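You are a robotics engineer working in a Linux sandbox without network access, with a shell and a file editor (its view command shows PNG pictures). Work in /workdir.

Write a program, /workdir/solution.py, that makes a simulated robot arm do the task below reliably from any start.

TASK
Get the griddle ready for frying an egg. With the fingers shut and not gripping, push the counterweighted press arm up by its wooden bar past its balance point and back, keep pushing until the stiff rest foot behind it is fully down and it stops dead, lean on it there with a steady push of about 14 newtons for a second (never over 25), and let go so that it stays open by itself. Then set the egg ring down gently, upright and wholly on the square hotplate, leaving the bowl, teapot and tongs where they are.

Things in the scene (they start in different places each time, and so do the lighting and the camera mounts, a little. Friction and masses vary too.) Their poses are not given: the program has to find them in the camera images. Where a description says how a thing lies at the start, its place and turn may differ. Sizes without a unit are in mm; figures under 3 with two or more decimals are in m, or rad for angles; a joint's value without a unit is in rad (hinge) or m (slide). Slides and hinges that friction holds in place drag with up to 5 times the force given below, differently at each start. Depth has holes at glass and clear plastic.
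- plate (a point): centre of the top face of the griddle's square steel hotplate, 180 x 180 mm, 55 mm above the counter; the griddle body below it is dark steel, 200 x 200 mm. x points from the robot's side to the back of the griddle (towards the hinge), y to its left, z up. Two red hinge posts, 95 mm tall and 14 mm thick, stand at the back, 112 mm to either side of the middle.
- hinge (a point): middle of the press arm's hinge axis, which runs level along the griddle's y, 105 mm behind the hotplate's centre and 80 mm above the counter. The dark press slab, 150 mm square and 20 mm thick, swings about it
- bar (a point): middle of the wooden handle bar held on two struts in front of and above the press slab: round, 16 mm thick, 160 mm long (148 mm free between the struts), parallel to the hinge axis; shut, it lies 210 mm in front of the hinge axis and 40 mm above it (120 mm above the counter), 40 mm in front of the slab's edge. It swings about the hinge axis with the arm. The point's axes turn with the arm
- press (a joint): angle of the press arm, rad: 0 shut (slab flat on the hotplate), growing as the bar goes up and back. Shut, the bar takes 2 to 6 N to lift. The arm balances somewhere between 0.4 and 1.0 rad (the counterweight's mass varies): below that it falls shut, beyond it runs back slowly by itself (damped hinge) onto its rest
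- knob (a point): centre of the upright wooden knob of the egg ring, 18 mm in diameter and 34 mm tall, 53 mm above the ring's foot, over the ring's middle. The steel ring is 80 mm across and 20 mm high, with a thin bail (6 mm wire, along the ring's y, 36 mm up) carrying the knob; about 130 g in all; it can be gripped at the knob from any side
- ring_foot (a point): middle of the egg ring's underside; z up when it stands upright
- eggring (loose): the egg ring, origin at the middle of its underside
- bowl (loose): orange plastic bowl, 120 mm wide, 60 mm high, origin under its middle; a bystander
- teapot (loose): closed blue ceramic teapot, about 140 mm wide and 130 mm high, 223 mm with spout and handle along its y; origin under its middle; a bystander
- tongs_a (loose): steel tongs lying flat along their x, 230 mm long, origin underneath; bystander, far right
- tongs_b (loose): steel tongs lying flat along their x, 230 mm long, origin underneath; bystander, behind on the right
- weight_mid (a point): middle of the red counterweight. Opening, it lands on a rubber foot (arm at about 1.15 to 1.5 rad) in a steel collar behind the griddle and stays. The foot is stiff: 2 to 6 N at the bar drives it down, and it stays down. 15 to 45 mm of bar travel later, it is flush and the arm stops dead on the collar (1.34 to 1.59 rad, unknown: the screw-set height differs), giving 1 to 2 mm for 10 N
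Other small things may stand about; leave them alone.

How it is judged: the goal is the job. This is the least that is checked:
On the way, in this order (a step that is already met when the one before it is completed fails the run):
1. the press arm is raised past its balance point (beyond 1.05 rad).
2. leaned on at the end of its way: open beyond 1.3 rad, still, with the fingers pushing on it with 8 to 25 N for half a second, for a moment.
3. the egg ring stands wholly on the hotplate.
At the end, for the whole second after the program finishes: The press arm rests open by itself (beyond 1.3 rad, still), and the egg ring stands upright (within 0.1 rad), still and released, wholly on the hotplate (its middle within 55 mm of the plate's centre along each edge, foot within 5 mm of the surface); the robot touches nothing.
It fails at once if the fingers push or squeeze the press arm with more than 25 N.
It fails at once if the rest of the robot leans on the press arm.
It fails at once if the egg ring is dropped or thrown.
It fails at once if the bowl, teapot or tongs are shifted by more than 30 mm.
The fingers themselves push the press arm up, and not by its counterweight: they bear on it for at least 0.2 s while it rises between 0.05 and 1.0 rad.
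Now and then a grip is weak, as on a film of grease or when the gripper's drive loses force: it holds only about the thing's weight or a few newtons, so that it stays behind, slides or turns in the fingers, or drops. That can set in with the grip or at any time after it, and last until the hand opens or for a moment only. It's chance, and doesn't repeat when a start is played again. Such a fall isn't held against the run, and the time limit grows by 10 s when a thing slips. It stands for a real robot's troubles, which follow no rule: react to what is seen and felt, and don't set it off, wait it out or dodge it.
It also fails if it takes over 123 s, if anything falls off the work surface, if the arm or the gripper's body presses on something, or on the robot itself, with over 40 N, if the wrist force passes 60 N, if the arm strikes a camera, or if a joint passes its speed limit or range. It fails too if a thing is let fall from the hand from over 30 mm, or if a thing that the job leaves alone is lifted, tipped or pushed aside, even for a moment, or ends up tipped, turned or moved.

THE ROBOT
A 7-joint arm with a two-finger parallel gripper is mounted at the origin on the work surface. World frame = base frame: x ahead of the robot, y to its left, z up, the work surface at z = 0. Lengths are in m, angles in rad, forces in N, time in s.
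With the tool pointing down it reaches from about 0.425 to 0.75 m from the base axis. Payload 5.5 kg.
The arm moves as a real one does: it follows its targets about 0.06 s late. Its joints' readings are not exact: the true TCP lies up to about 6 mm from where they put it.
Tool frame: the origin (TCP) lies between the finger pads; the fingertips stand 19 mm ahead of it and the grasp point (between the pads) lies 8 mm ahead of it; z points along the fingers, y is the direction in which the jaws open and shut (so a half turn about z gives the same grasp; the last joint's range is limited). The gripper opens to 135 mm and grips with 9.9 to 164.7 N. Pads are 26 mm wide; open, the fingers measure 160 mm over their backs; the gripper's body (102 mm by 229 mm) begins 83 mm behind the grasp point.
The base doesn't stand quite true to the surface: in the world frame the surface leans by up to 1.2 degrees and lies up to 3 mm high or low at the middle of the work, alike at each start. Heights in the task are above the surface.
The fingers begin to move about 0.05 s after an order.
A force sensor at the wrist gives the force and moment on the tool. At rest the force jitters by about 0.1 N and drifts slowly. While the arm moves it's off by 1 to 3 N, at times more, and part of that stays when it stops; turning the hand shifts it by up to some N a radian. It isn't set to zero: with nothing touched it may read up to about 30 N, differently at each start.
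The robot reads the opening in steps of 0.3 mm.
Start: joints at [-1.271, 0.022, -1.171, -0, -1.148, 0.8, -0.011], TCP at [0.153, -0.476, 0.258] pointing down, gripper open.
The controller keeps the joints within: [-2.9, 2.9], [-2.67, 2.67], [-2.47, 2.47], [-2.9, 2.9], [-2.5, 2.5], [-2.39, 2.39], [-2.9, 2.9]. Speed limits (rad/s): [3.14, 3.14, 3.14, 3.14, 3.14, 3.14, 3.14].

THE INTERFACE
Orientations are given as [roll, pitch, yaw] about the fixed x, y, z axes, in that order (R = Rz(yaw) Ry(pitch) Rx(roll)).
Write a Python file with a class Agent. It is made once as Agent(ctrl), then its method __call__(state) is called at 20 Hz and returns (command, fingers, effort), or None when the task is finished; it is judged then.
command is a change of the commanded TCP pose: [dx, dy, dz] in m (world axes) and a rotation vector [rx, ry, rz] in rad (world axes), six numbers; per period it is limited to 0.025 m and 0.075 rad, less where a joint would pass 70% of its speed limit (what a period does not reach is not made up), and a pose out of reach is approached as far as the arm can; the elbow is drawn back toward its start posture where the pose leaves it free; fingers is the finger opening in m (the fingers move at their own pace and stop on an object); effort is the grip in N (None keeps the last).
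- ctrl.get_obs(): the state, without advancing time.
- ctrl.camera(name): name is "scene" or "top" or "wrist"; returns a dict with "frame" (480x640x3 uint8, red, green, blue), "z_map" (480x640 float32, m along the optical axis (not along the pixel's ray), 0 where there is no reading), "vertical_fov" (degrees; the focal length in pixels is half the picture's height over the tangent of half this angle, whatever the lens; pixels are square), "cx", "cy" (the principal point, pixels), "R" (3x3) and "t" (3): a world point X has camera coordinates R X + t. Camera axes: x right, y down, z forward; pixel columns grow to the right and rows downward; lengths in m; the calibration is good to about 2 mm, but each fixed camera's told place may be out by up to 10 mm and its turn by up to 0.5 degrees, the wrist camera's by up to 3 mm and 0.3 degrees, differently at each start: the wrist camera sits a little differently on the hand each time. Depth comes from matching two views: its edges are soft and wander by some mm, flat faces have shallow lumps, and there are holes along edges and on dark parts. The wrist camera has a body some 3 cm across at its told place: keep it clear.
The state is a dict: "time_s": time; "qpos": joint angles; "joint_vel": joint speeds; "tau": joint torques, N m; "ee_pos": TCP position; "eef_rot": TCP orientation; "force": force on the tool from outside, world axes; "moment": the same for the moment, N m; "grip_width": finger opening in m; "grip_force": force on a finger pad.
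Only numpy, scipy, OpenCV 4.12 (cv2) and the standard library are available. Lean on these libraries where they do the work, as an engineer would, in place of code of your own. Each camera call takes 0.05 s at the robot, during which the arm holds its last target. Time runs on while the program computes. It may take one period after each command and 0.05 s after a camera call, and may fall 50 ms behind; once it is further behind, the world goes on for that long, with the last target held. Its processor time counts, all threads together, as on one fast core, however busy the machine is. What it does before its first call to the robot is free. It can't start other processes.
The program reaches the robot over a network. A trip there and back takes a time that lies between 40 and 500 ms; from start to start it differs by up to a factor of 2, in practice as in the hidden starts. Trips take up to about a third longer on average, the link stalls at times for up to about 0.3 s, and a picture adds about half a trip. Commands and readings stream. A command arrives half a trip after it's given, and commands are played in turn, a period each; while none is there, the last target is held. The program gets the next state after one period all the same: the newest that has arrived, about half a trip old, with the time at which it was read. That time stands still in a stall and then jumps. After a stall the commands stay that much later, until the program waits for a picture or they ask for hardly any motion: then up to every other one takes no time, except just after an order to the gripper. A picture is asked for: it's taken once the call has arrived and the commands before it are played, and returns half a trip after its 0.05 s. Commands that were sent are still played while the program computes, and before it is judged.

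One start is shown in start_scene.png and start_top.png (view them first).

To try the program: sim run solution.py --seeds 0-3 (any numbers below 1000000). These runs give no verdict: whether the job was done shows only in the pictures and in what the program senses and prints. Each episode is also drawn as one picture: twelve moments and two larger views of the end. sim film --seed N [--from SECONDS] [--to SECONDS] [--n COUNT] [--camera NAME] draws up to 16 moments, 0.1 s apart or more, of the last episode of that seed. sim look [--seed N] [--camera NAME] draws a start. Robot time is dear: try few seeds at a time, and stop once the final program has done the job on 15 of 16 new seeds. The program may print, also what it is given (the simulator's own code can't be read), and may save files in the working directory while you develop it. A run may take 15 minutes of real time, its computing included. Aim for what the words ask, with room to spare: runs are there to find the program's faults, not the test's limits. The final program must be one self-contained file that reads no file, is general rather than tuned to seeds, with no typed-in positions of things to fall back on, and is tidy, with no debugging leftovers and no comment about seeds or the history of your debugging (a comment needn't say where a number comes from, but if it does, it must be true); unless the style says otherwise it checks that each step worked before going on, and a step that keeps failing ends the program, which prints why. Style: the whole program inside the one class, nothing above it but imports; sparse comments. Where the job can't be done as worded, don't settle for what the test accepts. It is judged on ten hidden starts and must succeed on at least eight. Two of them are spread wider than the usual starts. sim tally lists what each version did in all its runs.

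View /workdir/start_scene.png

View /workdir/start_top.png

```bash
cd /workdir; ls -la; sim --help; sim run --help; sim look --help; sim film --help; nproc; python3 -c "import matplotlib; print(matplotlib.__version__)"
```

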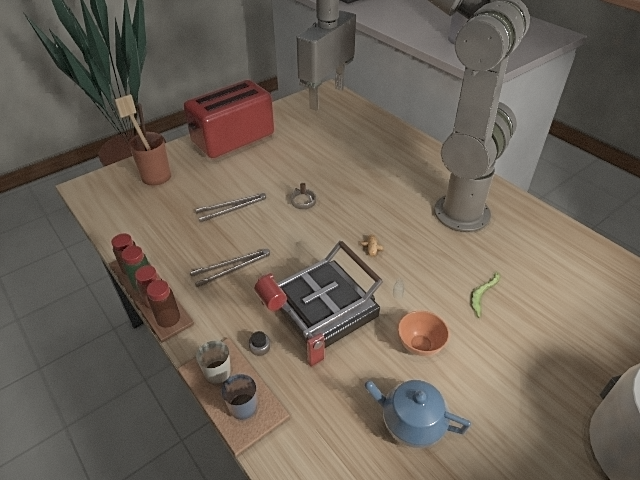

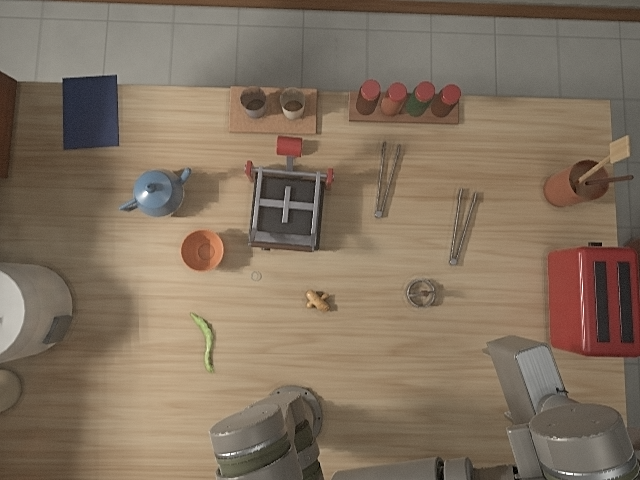

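```text
total 844
drwxr-xr-x  3 agent agent   4096 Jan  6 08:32 .
drwxr-xr-x 23 root  root    4096 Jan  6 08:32 ..
drwxr-xr-x  2 agent agent   4096 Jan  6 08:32 pics
-rw-r--r--  1 agent agent 443326 Jan  1  1970 start_scene.png
-rw-r--r--  1 agent agent 405230 Jan  1  1970 start_top.png
usage: sim [-h] {run,look,film,tally} ...

positional arguments:
  {run,look,film,tally}

options:
  -h, --help            show this help message and exit
usage: sim run [-h] [--seeds SEEDS] [--film] program

positional arguments:
  program

options:
  -h, --help     show this help message and exit
  --seeds SEEDS
  --film
usage: sim look [-h] [--seed SEED] [--camera CAMERA]

options:
  -h, --help       show this help message and exit
  --seed SEED
  --camera CAMERA
usage: sim film [-h] [--seed SEED] [--from START] [--to STOP] [--n N]
                [--camera CAMERA]

options:
  -h, --help       show this help message and exit
  --seed SEED
  --from START
  --to STOP
  --n N
  --camera CAMERA
4
Traceback (most recent call last):
  File "<string>", line 1, in <module>
    import matplotlib; print(matplotlib.__version__)
    ^^^^^^^^^^^^^^^^^
ModuleNotFoundError: No module named 'matplotlib'
```

```bash
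cd /workdir; mkdir -p data dev; cat > dev/probe.py <<'E'
import numpy as np, pickle, time
class Agent:
    def __init__(s, ctrl):
        s.c=ctrl
    def __call__(s, st):
        d={n:s.c.camera(n) for n in ("scene","top","wrist")}
        d['st']=st
        print(st)
        for n in ("scene","top","wrist"):
            print(n,{k:v for k,v in d[n].items() if k not in('frame','z_map')})
        pickle.dump(d,open('/workdir/data/p_%d.pkl'%int(time.time()*1000),'wb'))
        return None
E
sim run dev/probe.py --seeds 0-3; ls data pics; python3 -c "import cv2,scipy;print(cv2.__version__,scipy.__version__)"
```

```text
seed 0: ran (2.32 s)
  peaks (forces smoothed over 0.04 s; joint_speed as a share of its limit): {'wrist_N': 0.05, 'joint_speed': 0.0}
  printed:
    {'time_s': 0.0, 'qpos': array([-1.27140431e+00,  2.29759892e-02, -1.17157195e+00,  7.24629331e-05,
           -1.14815989e+00,  8.00204735e-01, -1.13965344e-02]), 'joint_vel': array([-3.63720355e-03, -1.55936257e-03, -3.15568311e-03, -1.85892695e-05,
            1.51983567e-03,  5.23116378e-03,  5.05143220e-04]), 'tau': array([ 1.96469699e-01, -4.00232329e+01,  3.97266625e+01, -1.66065988e+00,
            5.99207128e+00, -1.23947115e-01,  1.00819394e-02]), 'ee_pos': array([ 0.15282995, -0.47571057,  0.25696221]), 'eef_rot': array([ 3.14151022e+00, -1.31906220e-03,  1.88161161e+00]), 'force': array([  4.89074699,   9.19739569, -15.39271198]), 'moment': array([ 0.32013378, -0.31782447, -0.09121542]), 'grip_force': 0.0, 'grip_width': 0.135149}
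    scene {'vertical_fov': 50.53803144798535, 'cx': 321.57634810680173, 'cy': 238.6674792444014, 'R': array([[-0.78617177,  0.61750924,  0.02482514],
           [ 0.43478752,  0.58119654, -0.68787382],
           [-0.43919672, -0.52999332, -0.72540563]]), 't': array([ 0.42066579, -0.1068591 ,  1.58239912])}
    top {'vertical_fov': 57.22913368712143, 'cx': 321.4930426948552, 'cy': 235.89055612950222, 'R': array([[-0.01019932, -0.99991527, -0.00808848],
           [-0.99139151,  0.01116764, -0.13045369],
           [ 0.13053296,  0.00668831, -0.99142141]]), 't': array([-0.06335354,  0.5319791 ,  1.19690804])}
    wrist {'vertical_fov': 48.8556352366367, 'cx': 325.35622748187507, 'cy': 242.5360704872029, 'R': array([[ 0.95212576,  0.30570484,  0.00104417],
           [ 0.29391646, -0.91633929,  0.27191068],
           [ 0.08408122, -0.25858626, -0.96232193]]), 't': array([ 0.01007428, -0.51700836,  0.3030635 ])}
seed 1: ran (2.19 s)
  peaks (forces smoothed over 0.04 s; joint_speed as a share of its limit): {'wrist_N': 0.05, 'joint_speed': 0.0}
  printed:
    {'time_s': 0.0, 'qpos': array([-1.27140220e+00,  2.29779199e-02, -1.17157489e+00,  7.03659960e-05,
           -1.14815930e+00,  8.00210307e-01, -1.14006984e-02]), 'joint_vel': array([-0.00308693, -0.00016186,  0.00402372,  0.00323681,  0.0019922 ,
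            0.00237481,  0.00158323]), 'tau': array([ 1.97958409e-01, -4.00121555e+01,  3.97319878e+01, -1.64747345e+00,
            6.00193890e+00, -1.19692609e-01,  9.90849674e-03]), 'ee_pos': array([ 0.1528291 , -0.47570773,  0.25695989]), 'eef_rot': array([ 3.14151205e+00, -1.32892914e-03,  1.88161710e+00]), 'force': array([ 1.31366567, -8.91261101, -3.97311676]), 'moment': array([-0.10722633, -0.02169355, -0.01366916]), 'grip_force': 0.0, 'grip_width': 0.135149}
    scene {'vertical_fov': 50.53803144798535, 'cx': 321.57634810680173, 'cy': 238.6674792444014, 'R': array([[-0.77348655,  0.63349421,  0.02009061],
           [ 0.44776335,  0.56859712, -0.6900763 ],
           [-0.44858281, -0.5247689 , -0.72345771]]), 't': array([ 0.41844181, -0.13019878,  1.5477647 ])}
    top {'vertical_fov': 57.22913368712143, 'cx': 321.4930426948552, 'cy': 235.89055612950222, 'R': array([[-0.01994441, -0.99967398, -0.015942  ],
           [-0.98998725,  0.02197477, -0.13943586],
           [ 0.13974072,  0.01300141, -0.99010277]]), 't': array([-0.03811474,  0.52380318,  1.21333161])}
    wrist {'vertical_fov': 48.8556352366367, 'cx': 325.35622748187507, 'cy': 242.5360704872029, 'R': array([[ 0.95212582,  0.30570463,  0.00104399],
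           [ 0.2939163 , -0.9163393 ,  0.27191083],
           [ 0.08408105, -0.25858648, -0.96232189]]), 't': array([ 0.01007421, -0.51700792,  0.30306118])}
seed 2: ran (2.53 s)
  peaks (forces smoothed over 0.04 s; joint_speed as a share of its limit): {'wrist_N': 0.05, 'joint_speed': 0.0}
  printed:
    {'time_s': 0.0, 'qpos': array([-1.27139936e+00,  2.29779920e-02, -1.17157353e+00,  7.22664825e-05,
           -1.14816159e+00,  8.00211997e-01, -1.13992944e-02]), 'joint_vel': array([ 0.0024716 ,  0.00133954,  0.00221591, -0.00276196,  0.00152766,
            0.00045474,  0.00042002]), 'tau': array([ 1.96269858e-01, -4.00223233e+01,  3.97154317e+01, -1.66078071e+00,
            5.99510606e+00, -1.23195306e-01, -1.90004284e-03]), 'ee_pos': array([ 0.15283095, -0.47570575,  0.25696027]), 'eef_rot': array([ 3.14151026e+00, -1.33160816e-03,  1.88161924e+00]), 'force': array([ -0.36748001,  -3.27748335, -13.24805548]), 'moment': array([-0.01731858,  0.20244317, -0.05175689]), 'grip_force': 0.0, 'grip_width': 0.135149}
    scene {'vertical_fov': 50.53803144798535, 'cx': 321.57634810680173, 'cy': 238.6674792444014, 'R': array([[-0.77824496,  0.62795816, -0.00182214],
           [ 0.45167065,  0.55774662, -0.69635647],
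           [-0.43626643, -0.54275892, -0.71769377]]), 't': array([ 0.44167092, -0.12702684,  1.57908353])}
    top {'vertical_fov': 57.22913368712143, 'cx': 321.4930426948552, 'cy': 235.89055612950222, 'R': array([[ 0.01403531, -0.99977219,  0.0160801 ],
           [-0.99049456, -0.01610221, -0.13660618],
           [ 0.13683399, -0.01400995, -0.99049492]]), 't': array([-0.07616712,  0.53435322,  1.22090971])}
    wrist {'vertical_fov': 48.8556352366367, 'cx': 325.35622748187507, 'cy': 242.5360704872029, 'R': array([[ 0.95212577,  0.3057048 ,  0.00104405],
           [ 0.29391643, -0.91633923,  0.27191092],
           [ 0.08408118, -0.25858653, -0.96232186]]), 't': array([ 0.01006939, -0.51700553,  0.30306137])}
seed 3: ran (2.43 s)
  peaks (forces smoothed over 0.04 s; joint_speed as a share of its limit): {'wrist_N': 0.05, 'joint_speed': 0.0}
  printed:
    {'time_s': 0.0, 'qpos': array([-1.27140141e+00,  2.29776129e-02, -1.17157564e+00,  7.20270768e-05,
           -1.14815646e+00,  8.00209197e-01, -1.13986301e-02]), 'joint_vel': array([ 5.07346231e-04,  2.08222215e-03, -7.81814904e-04, -1.88580618e-03,
           -2.95454479e-04, -2.77117886e-03, -7.07099444e-05]), 'tau': array([ 2.07516328e-01, -4.00175929e+01,  3.97212151e+01, -1.67089720e+00,
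            5.99481806e+00, -1.16765693e-01,  1.22204019e-02]), 'ee_pos': array([ 0.15283073, -0.47570889,  0.25695992]), 'eef_rot': array([ 3.14151055e+00, -1.32540880e-03,  1.88161644e+00]), 'force': array([4.38514352, 0.08655083, 0.6130096 ]), 'moment': array([ 0.00234824, -0.0609678 , -0.04360768]), 'grip_force': 0.0, 'grip_width': 0.135149}
    scene {'vertical_fov': 50.53803144798535, 'cx': 321.57634810680173, 'cy': 238.6674792444014, 'R': array([[-0.7807832 ,  0.62476916,  0.00640948],
           [ 0.44635795,  0.5649396 , -0.69397971],
           [-0.43719809, -0.53898678, -0.71996603]]), 't': array([ 0.44740929, -0.11943731,  1.57343449])}
    top {'vertical_fov': 57.22913368712143, 'cx': 321.4930426948552, 'cy': 235.89055612950222, 'R': array([[ 0.0233275 , -0.99961175, -0.01523762],
           [-0.99420946, -0.02159679, -0.10526696],
           [ 0.10489701,  0.017605  , -0.99432725]]), 't': array([-0.05617611,  0.50731098,  1.23777866])}
    wrist {'vertical_fov': 48.8556352366367, 'cx': 325.35622748187507, 'cy': 242.5360704872029, 'R': array([[ 0.95212575,  0.30570487,  0.00104413],
           [ 0.2939165 , -0.91633928,  0.27191069],
           [ 0.0840812 , -0.25858629, -0.96232192]]), 't': array([ 0.0100726 , -0.51700719,  0.30306196])}
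4 run
data:
p_1799224426791.pkl
p_1799224426834.pkl
p_1799224426903.pkl
p_1799224426920.pkl

pics:
4.12.0 1.16.1
```

```bash
cd /workdir; cat > dev/v.py <<'E'
import pickle,glob,cv2,numpy as np
fs=sorted(glob.glob('data/p_*.pkl'))
rows=[]
for f in fs:
    d=pickle.load(open(f,'rb'))
    rows.append(np.hstack([d[n]['frame'][:,:,::-1] for n in('scene','top','wrist')]))
cv2.imwrite('pics/a.png',np.vstack(rows))
E
python3 dev/v.py; sim look --seed 0; sim look --seed 0 --camera foo; ls pics
```

View /workdir/pics/a.png

```text
picture: /workdir/pics/look_1.png
a.png
look_1.png
refused: cameras: scene, top, wrist
```

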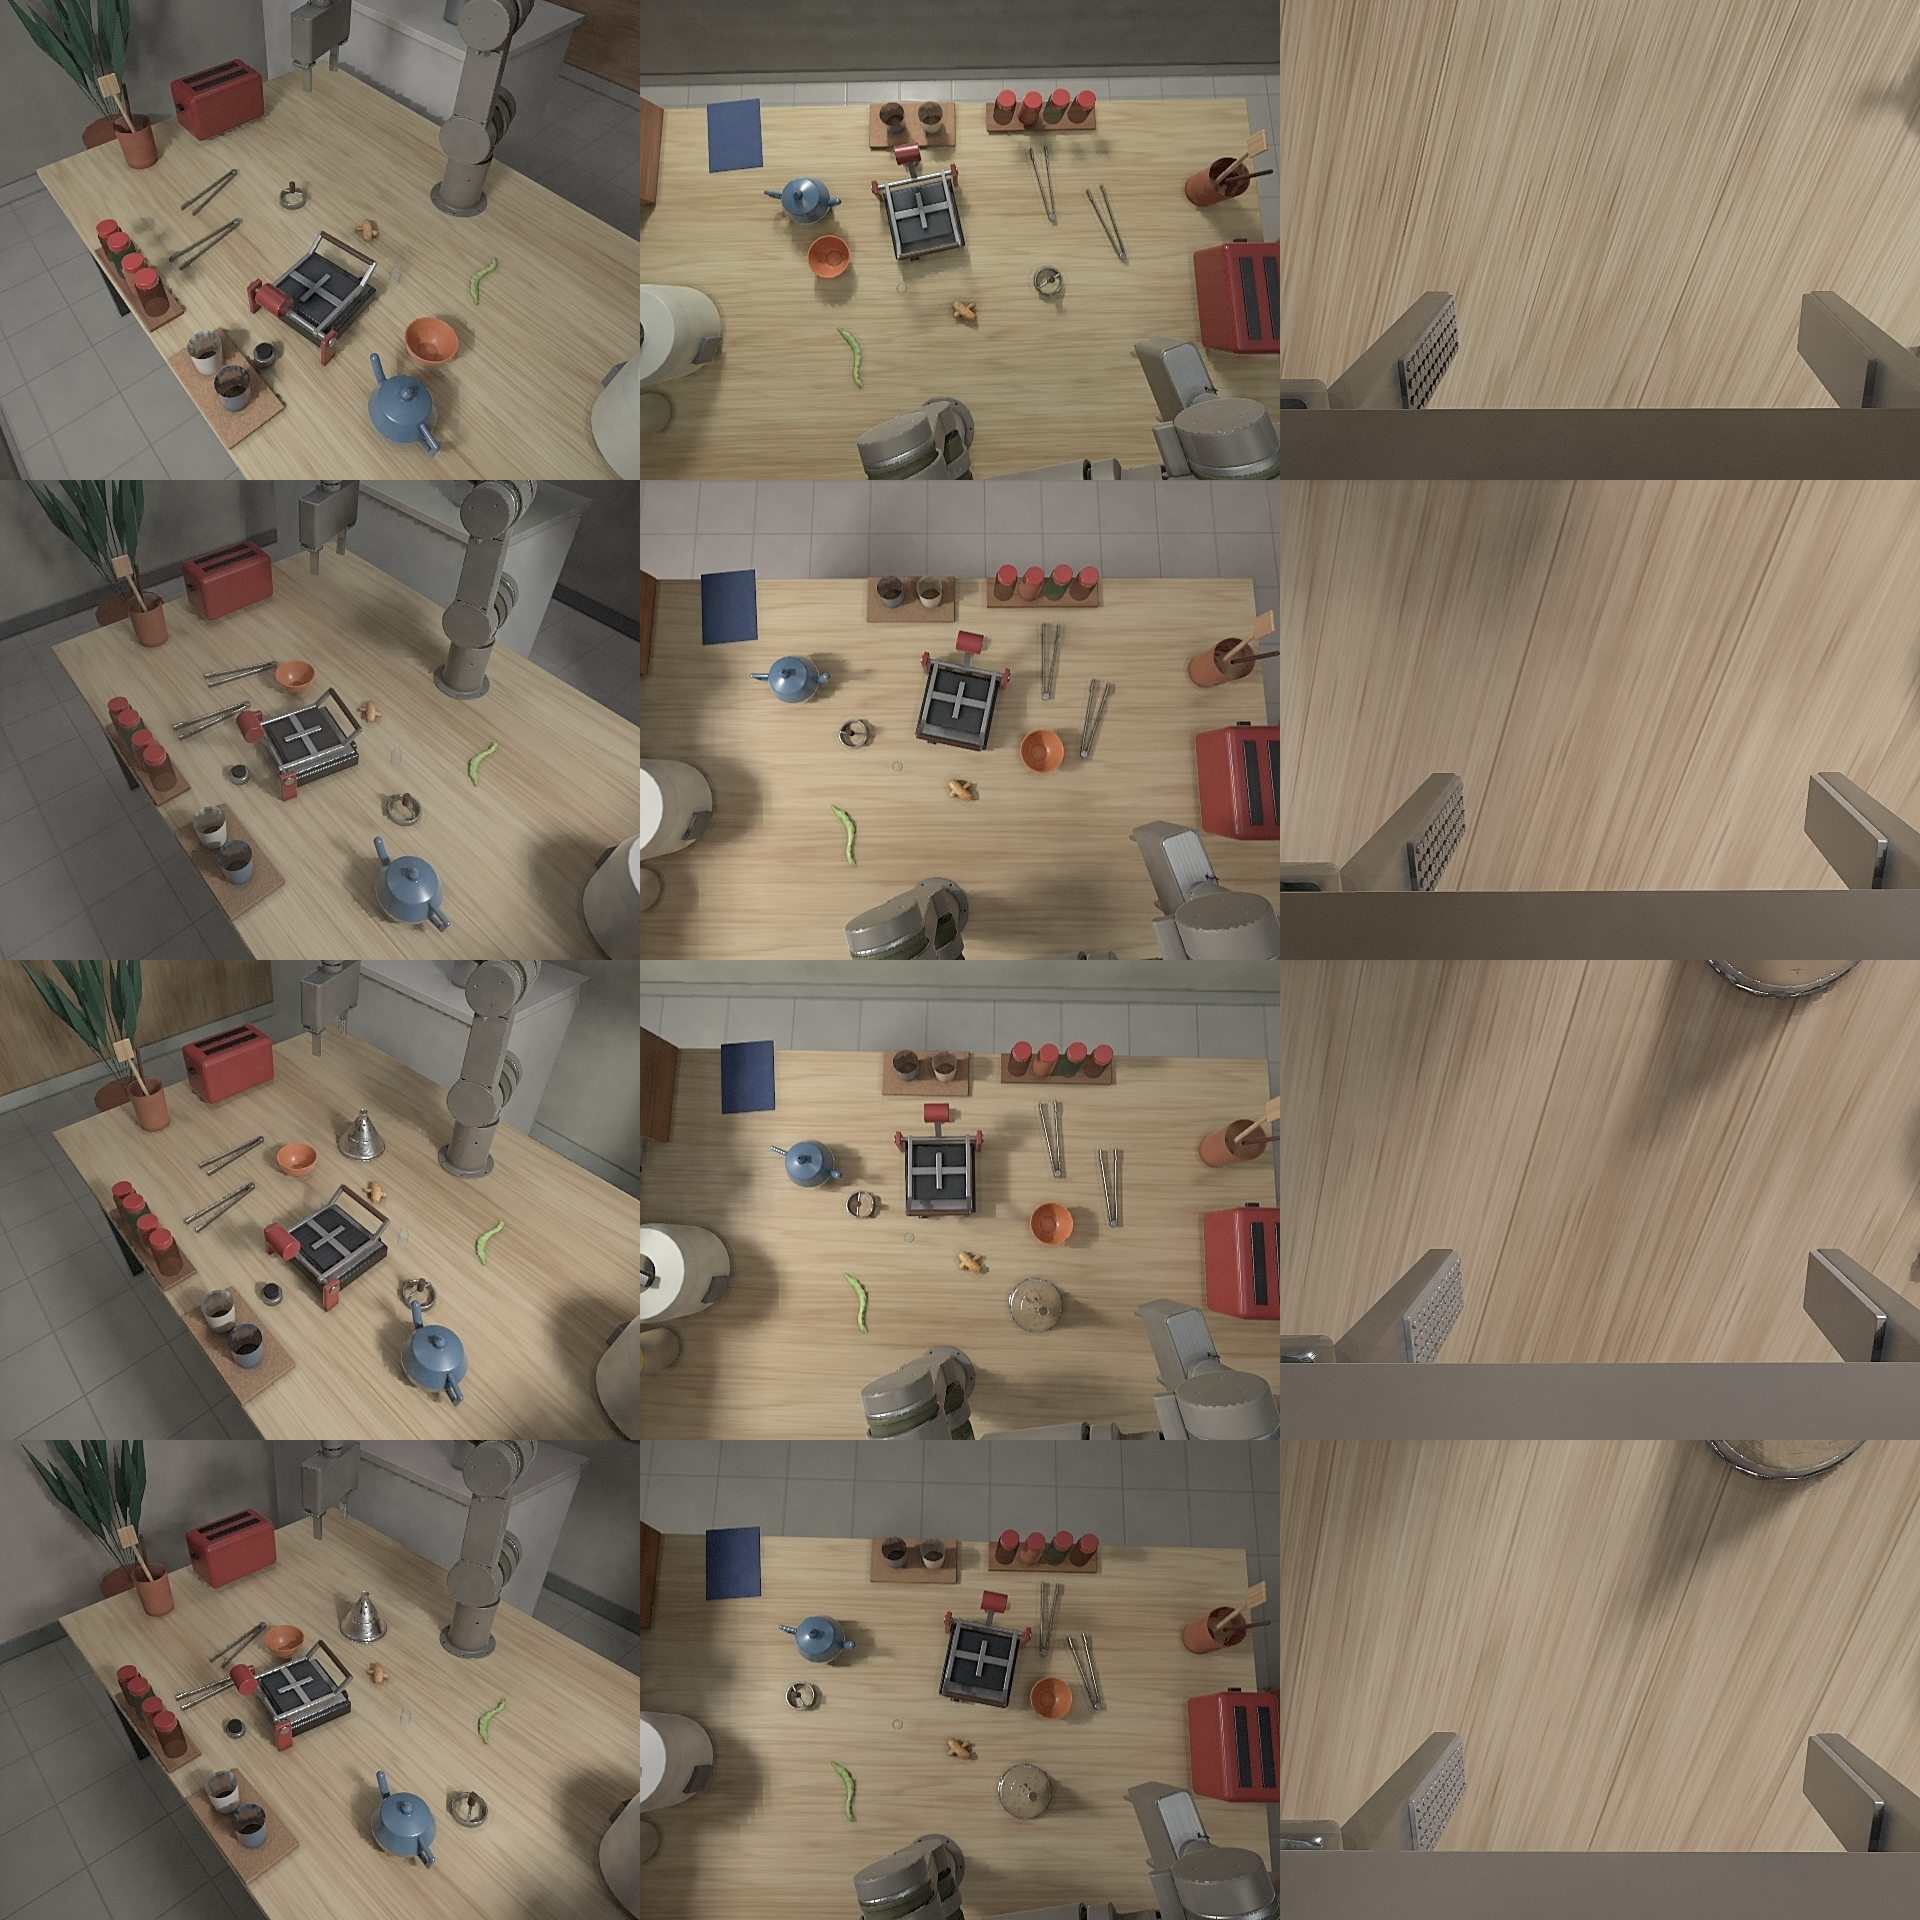

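```bash
cd /workdir; cat > dev/u.py <<'E'
import pickle,glob,cv2,numpy as np
from scipy.spatial.transform import Rotation as Ro
def cloud(c):
    z=c['z_map'];f=240/np.tan(np.radians(c['vertical_fov'])/2)
    v,u=np.mgrid[:480,:640]
    P=np.stack([(u-c['cx'])/f*z,(v-c['cy'])/f*z,z],-1)
    return (P-c['t'])@c['R'],z>0
def hcol(c,lo=-.01,hi=.16):
    X,ok=cloud(c)
    im=cv2.applyColorMap((np.clip((X[...,2]-lo)/(hi-lo),0,1)*255).astype('u1'),cv2.COLORMAP_TURBO);im[~ok]=0
    return im
E
cat > dev/v.py <<'E'
from u import *
fs=sorted(glob.glob('data/p_*.pkl'))
rows=[]
for f in fs[:2]:
    d=pickle.load(open(f,'rb'))
    for n,(a,b) in(('top',(120,130)),('scene',(140,160))):
        c=d[n]
        rows.append(cv2.resize(np.hstack([c['frame'][a:a+250,b:b+330,::-1],hcol(c)[a:a+250,b:b+330]]),None,fx=2.5,fy=2.5,interpolation=cv2.INTER_NEAREST))
        print(n,-c['R'].T@c['t'])
    st=d['st'];R=Ro.from_euler('xyz',st['eef_rot']).as_matrix();c=d['wrist']
    print('cam in tool',R.T@(-c['R'].T@c['t']-st['ee_pos']),'\n',R.T@c['R'].T)
cv2.imwrite('pics/a.png',np.vstack(rows[:2]))
cv2.imwrite('pics/b.png',np.vstack(rows[2:]))
E
python3 dev/v.py
```

View /workdir/pics/a.png

View /workdir/pics/b.png

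```text
top [ 0.34824646 -0.06538779  1.27375231]
scene [1.07625799 0.62116898 1.02148847]
cam in tool [ 0.08476614 -0.01058577 -0.17514041] 
 [[-1.40809243e-04 -9.61960160e-01 -2.73189735e-01]
 [ 9.99999526e-01 -3.98692872e-04  8.88457550e-04]
 [-9.63579567e-04 -2.73189480e-01  9.61959760e-01]]
top [ 0.37051745 -0.07729441  1.25552646]
scene [1.07216109 0.64100209 1.06393256]
cam in tool [ 0.08476745 -0.01058593 -0.17514123] 
 [[-1.35107506e-04 -9.61962901e-01 -2.73180084e-01]
 [ 9.99999528e-01 -3.92745176e-04  8.88420721e-04]
 [-9.61917934e-04 -2.73179835e-01  9.61962501e-01]]
```

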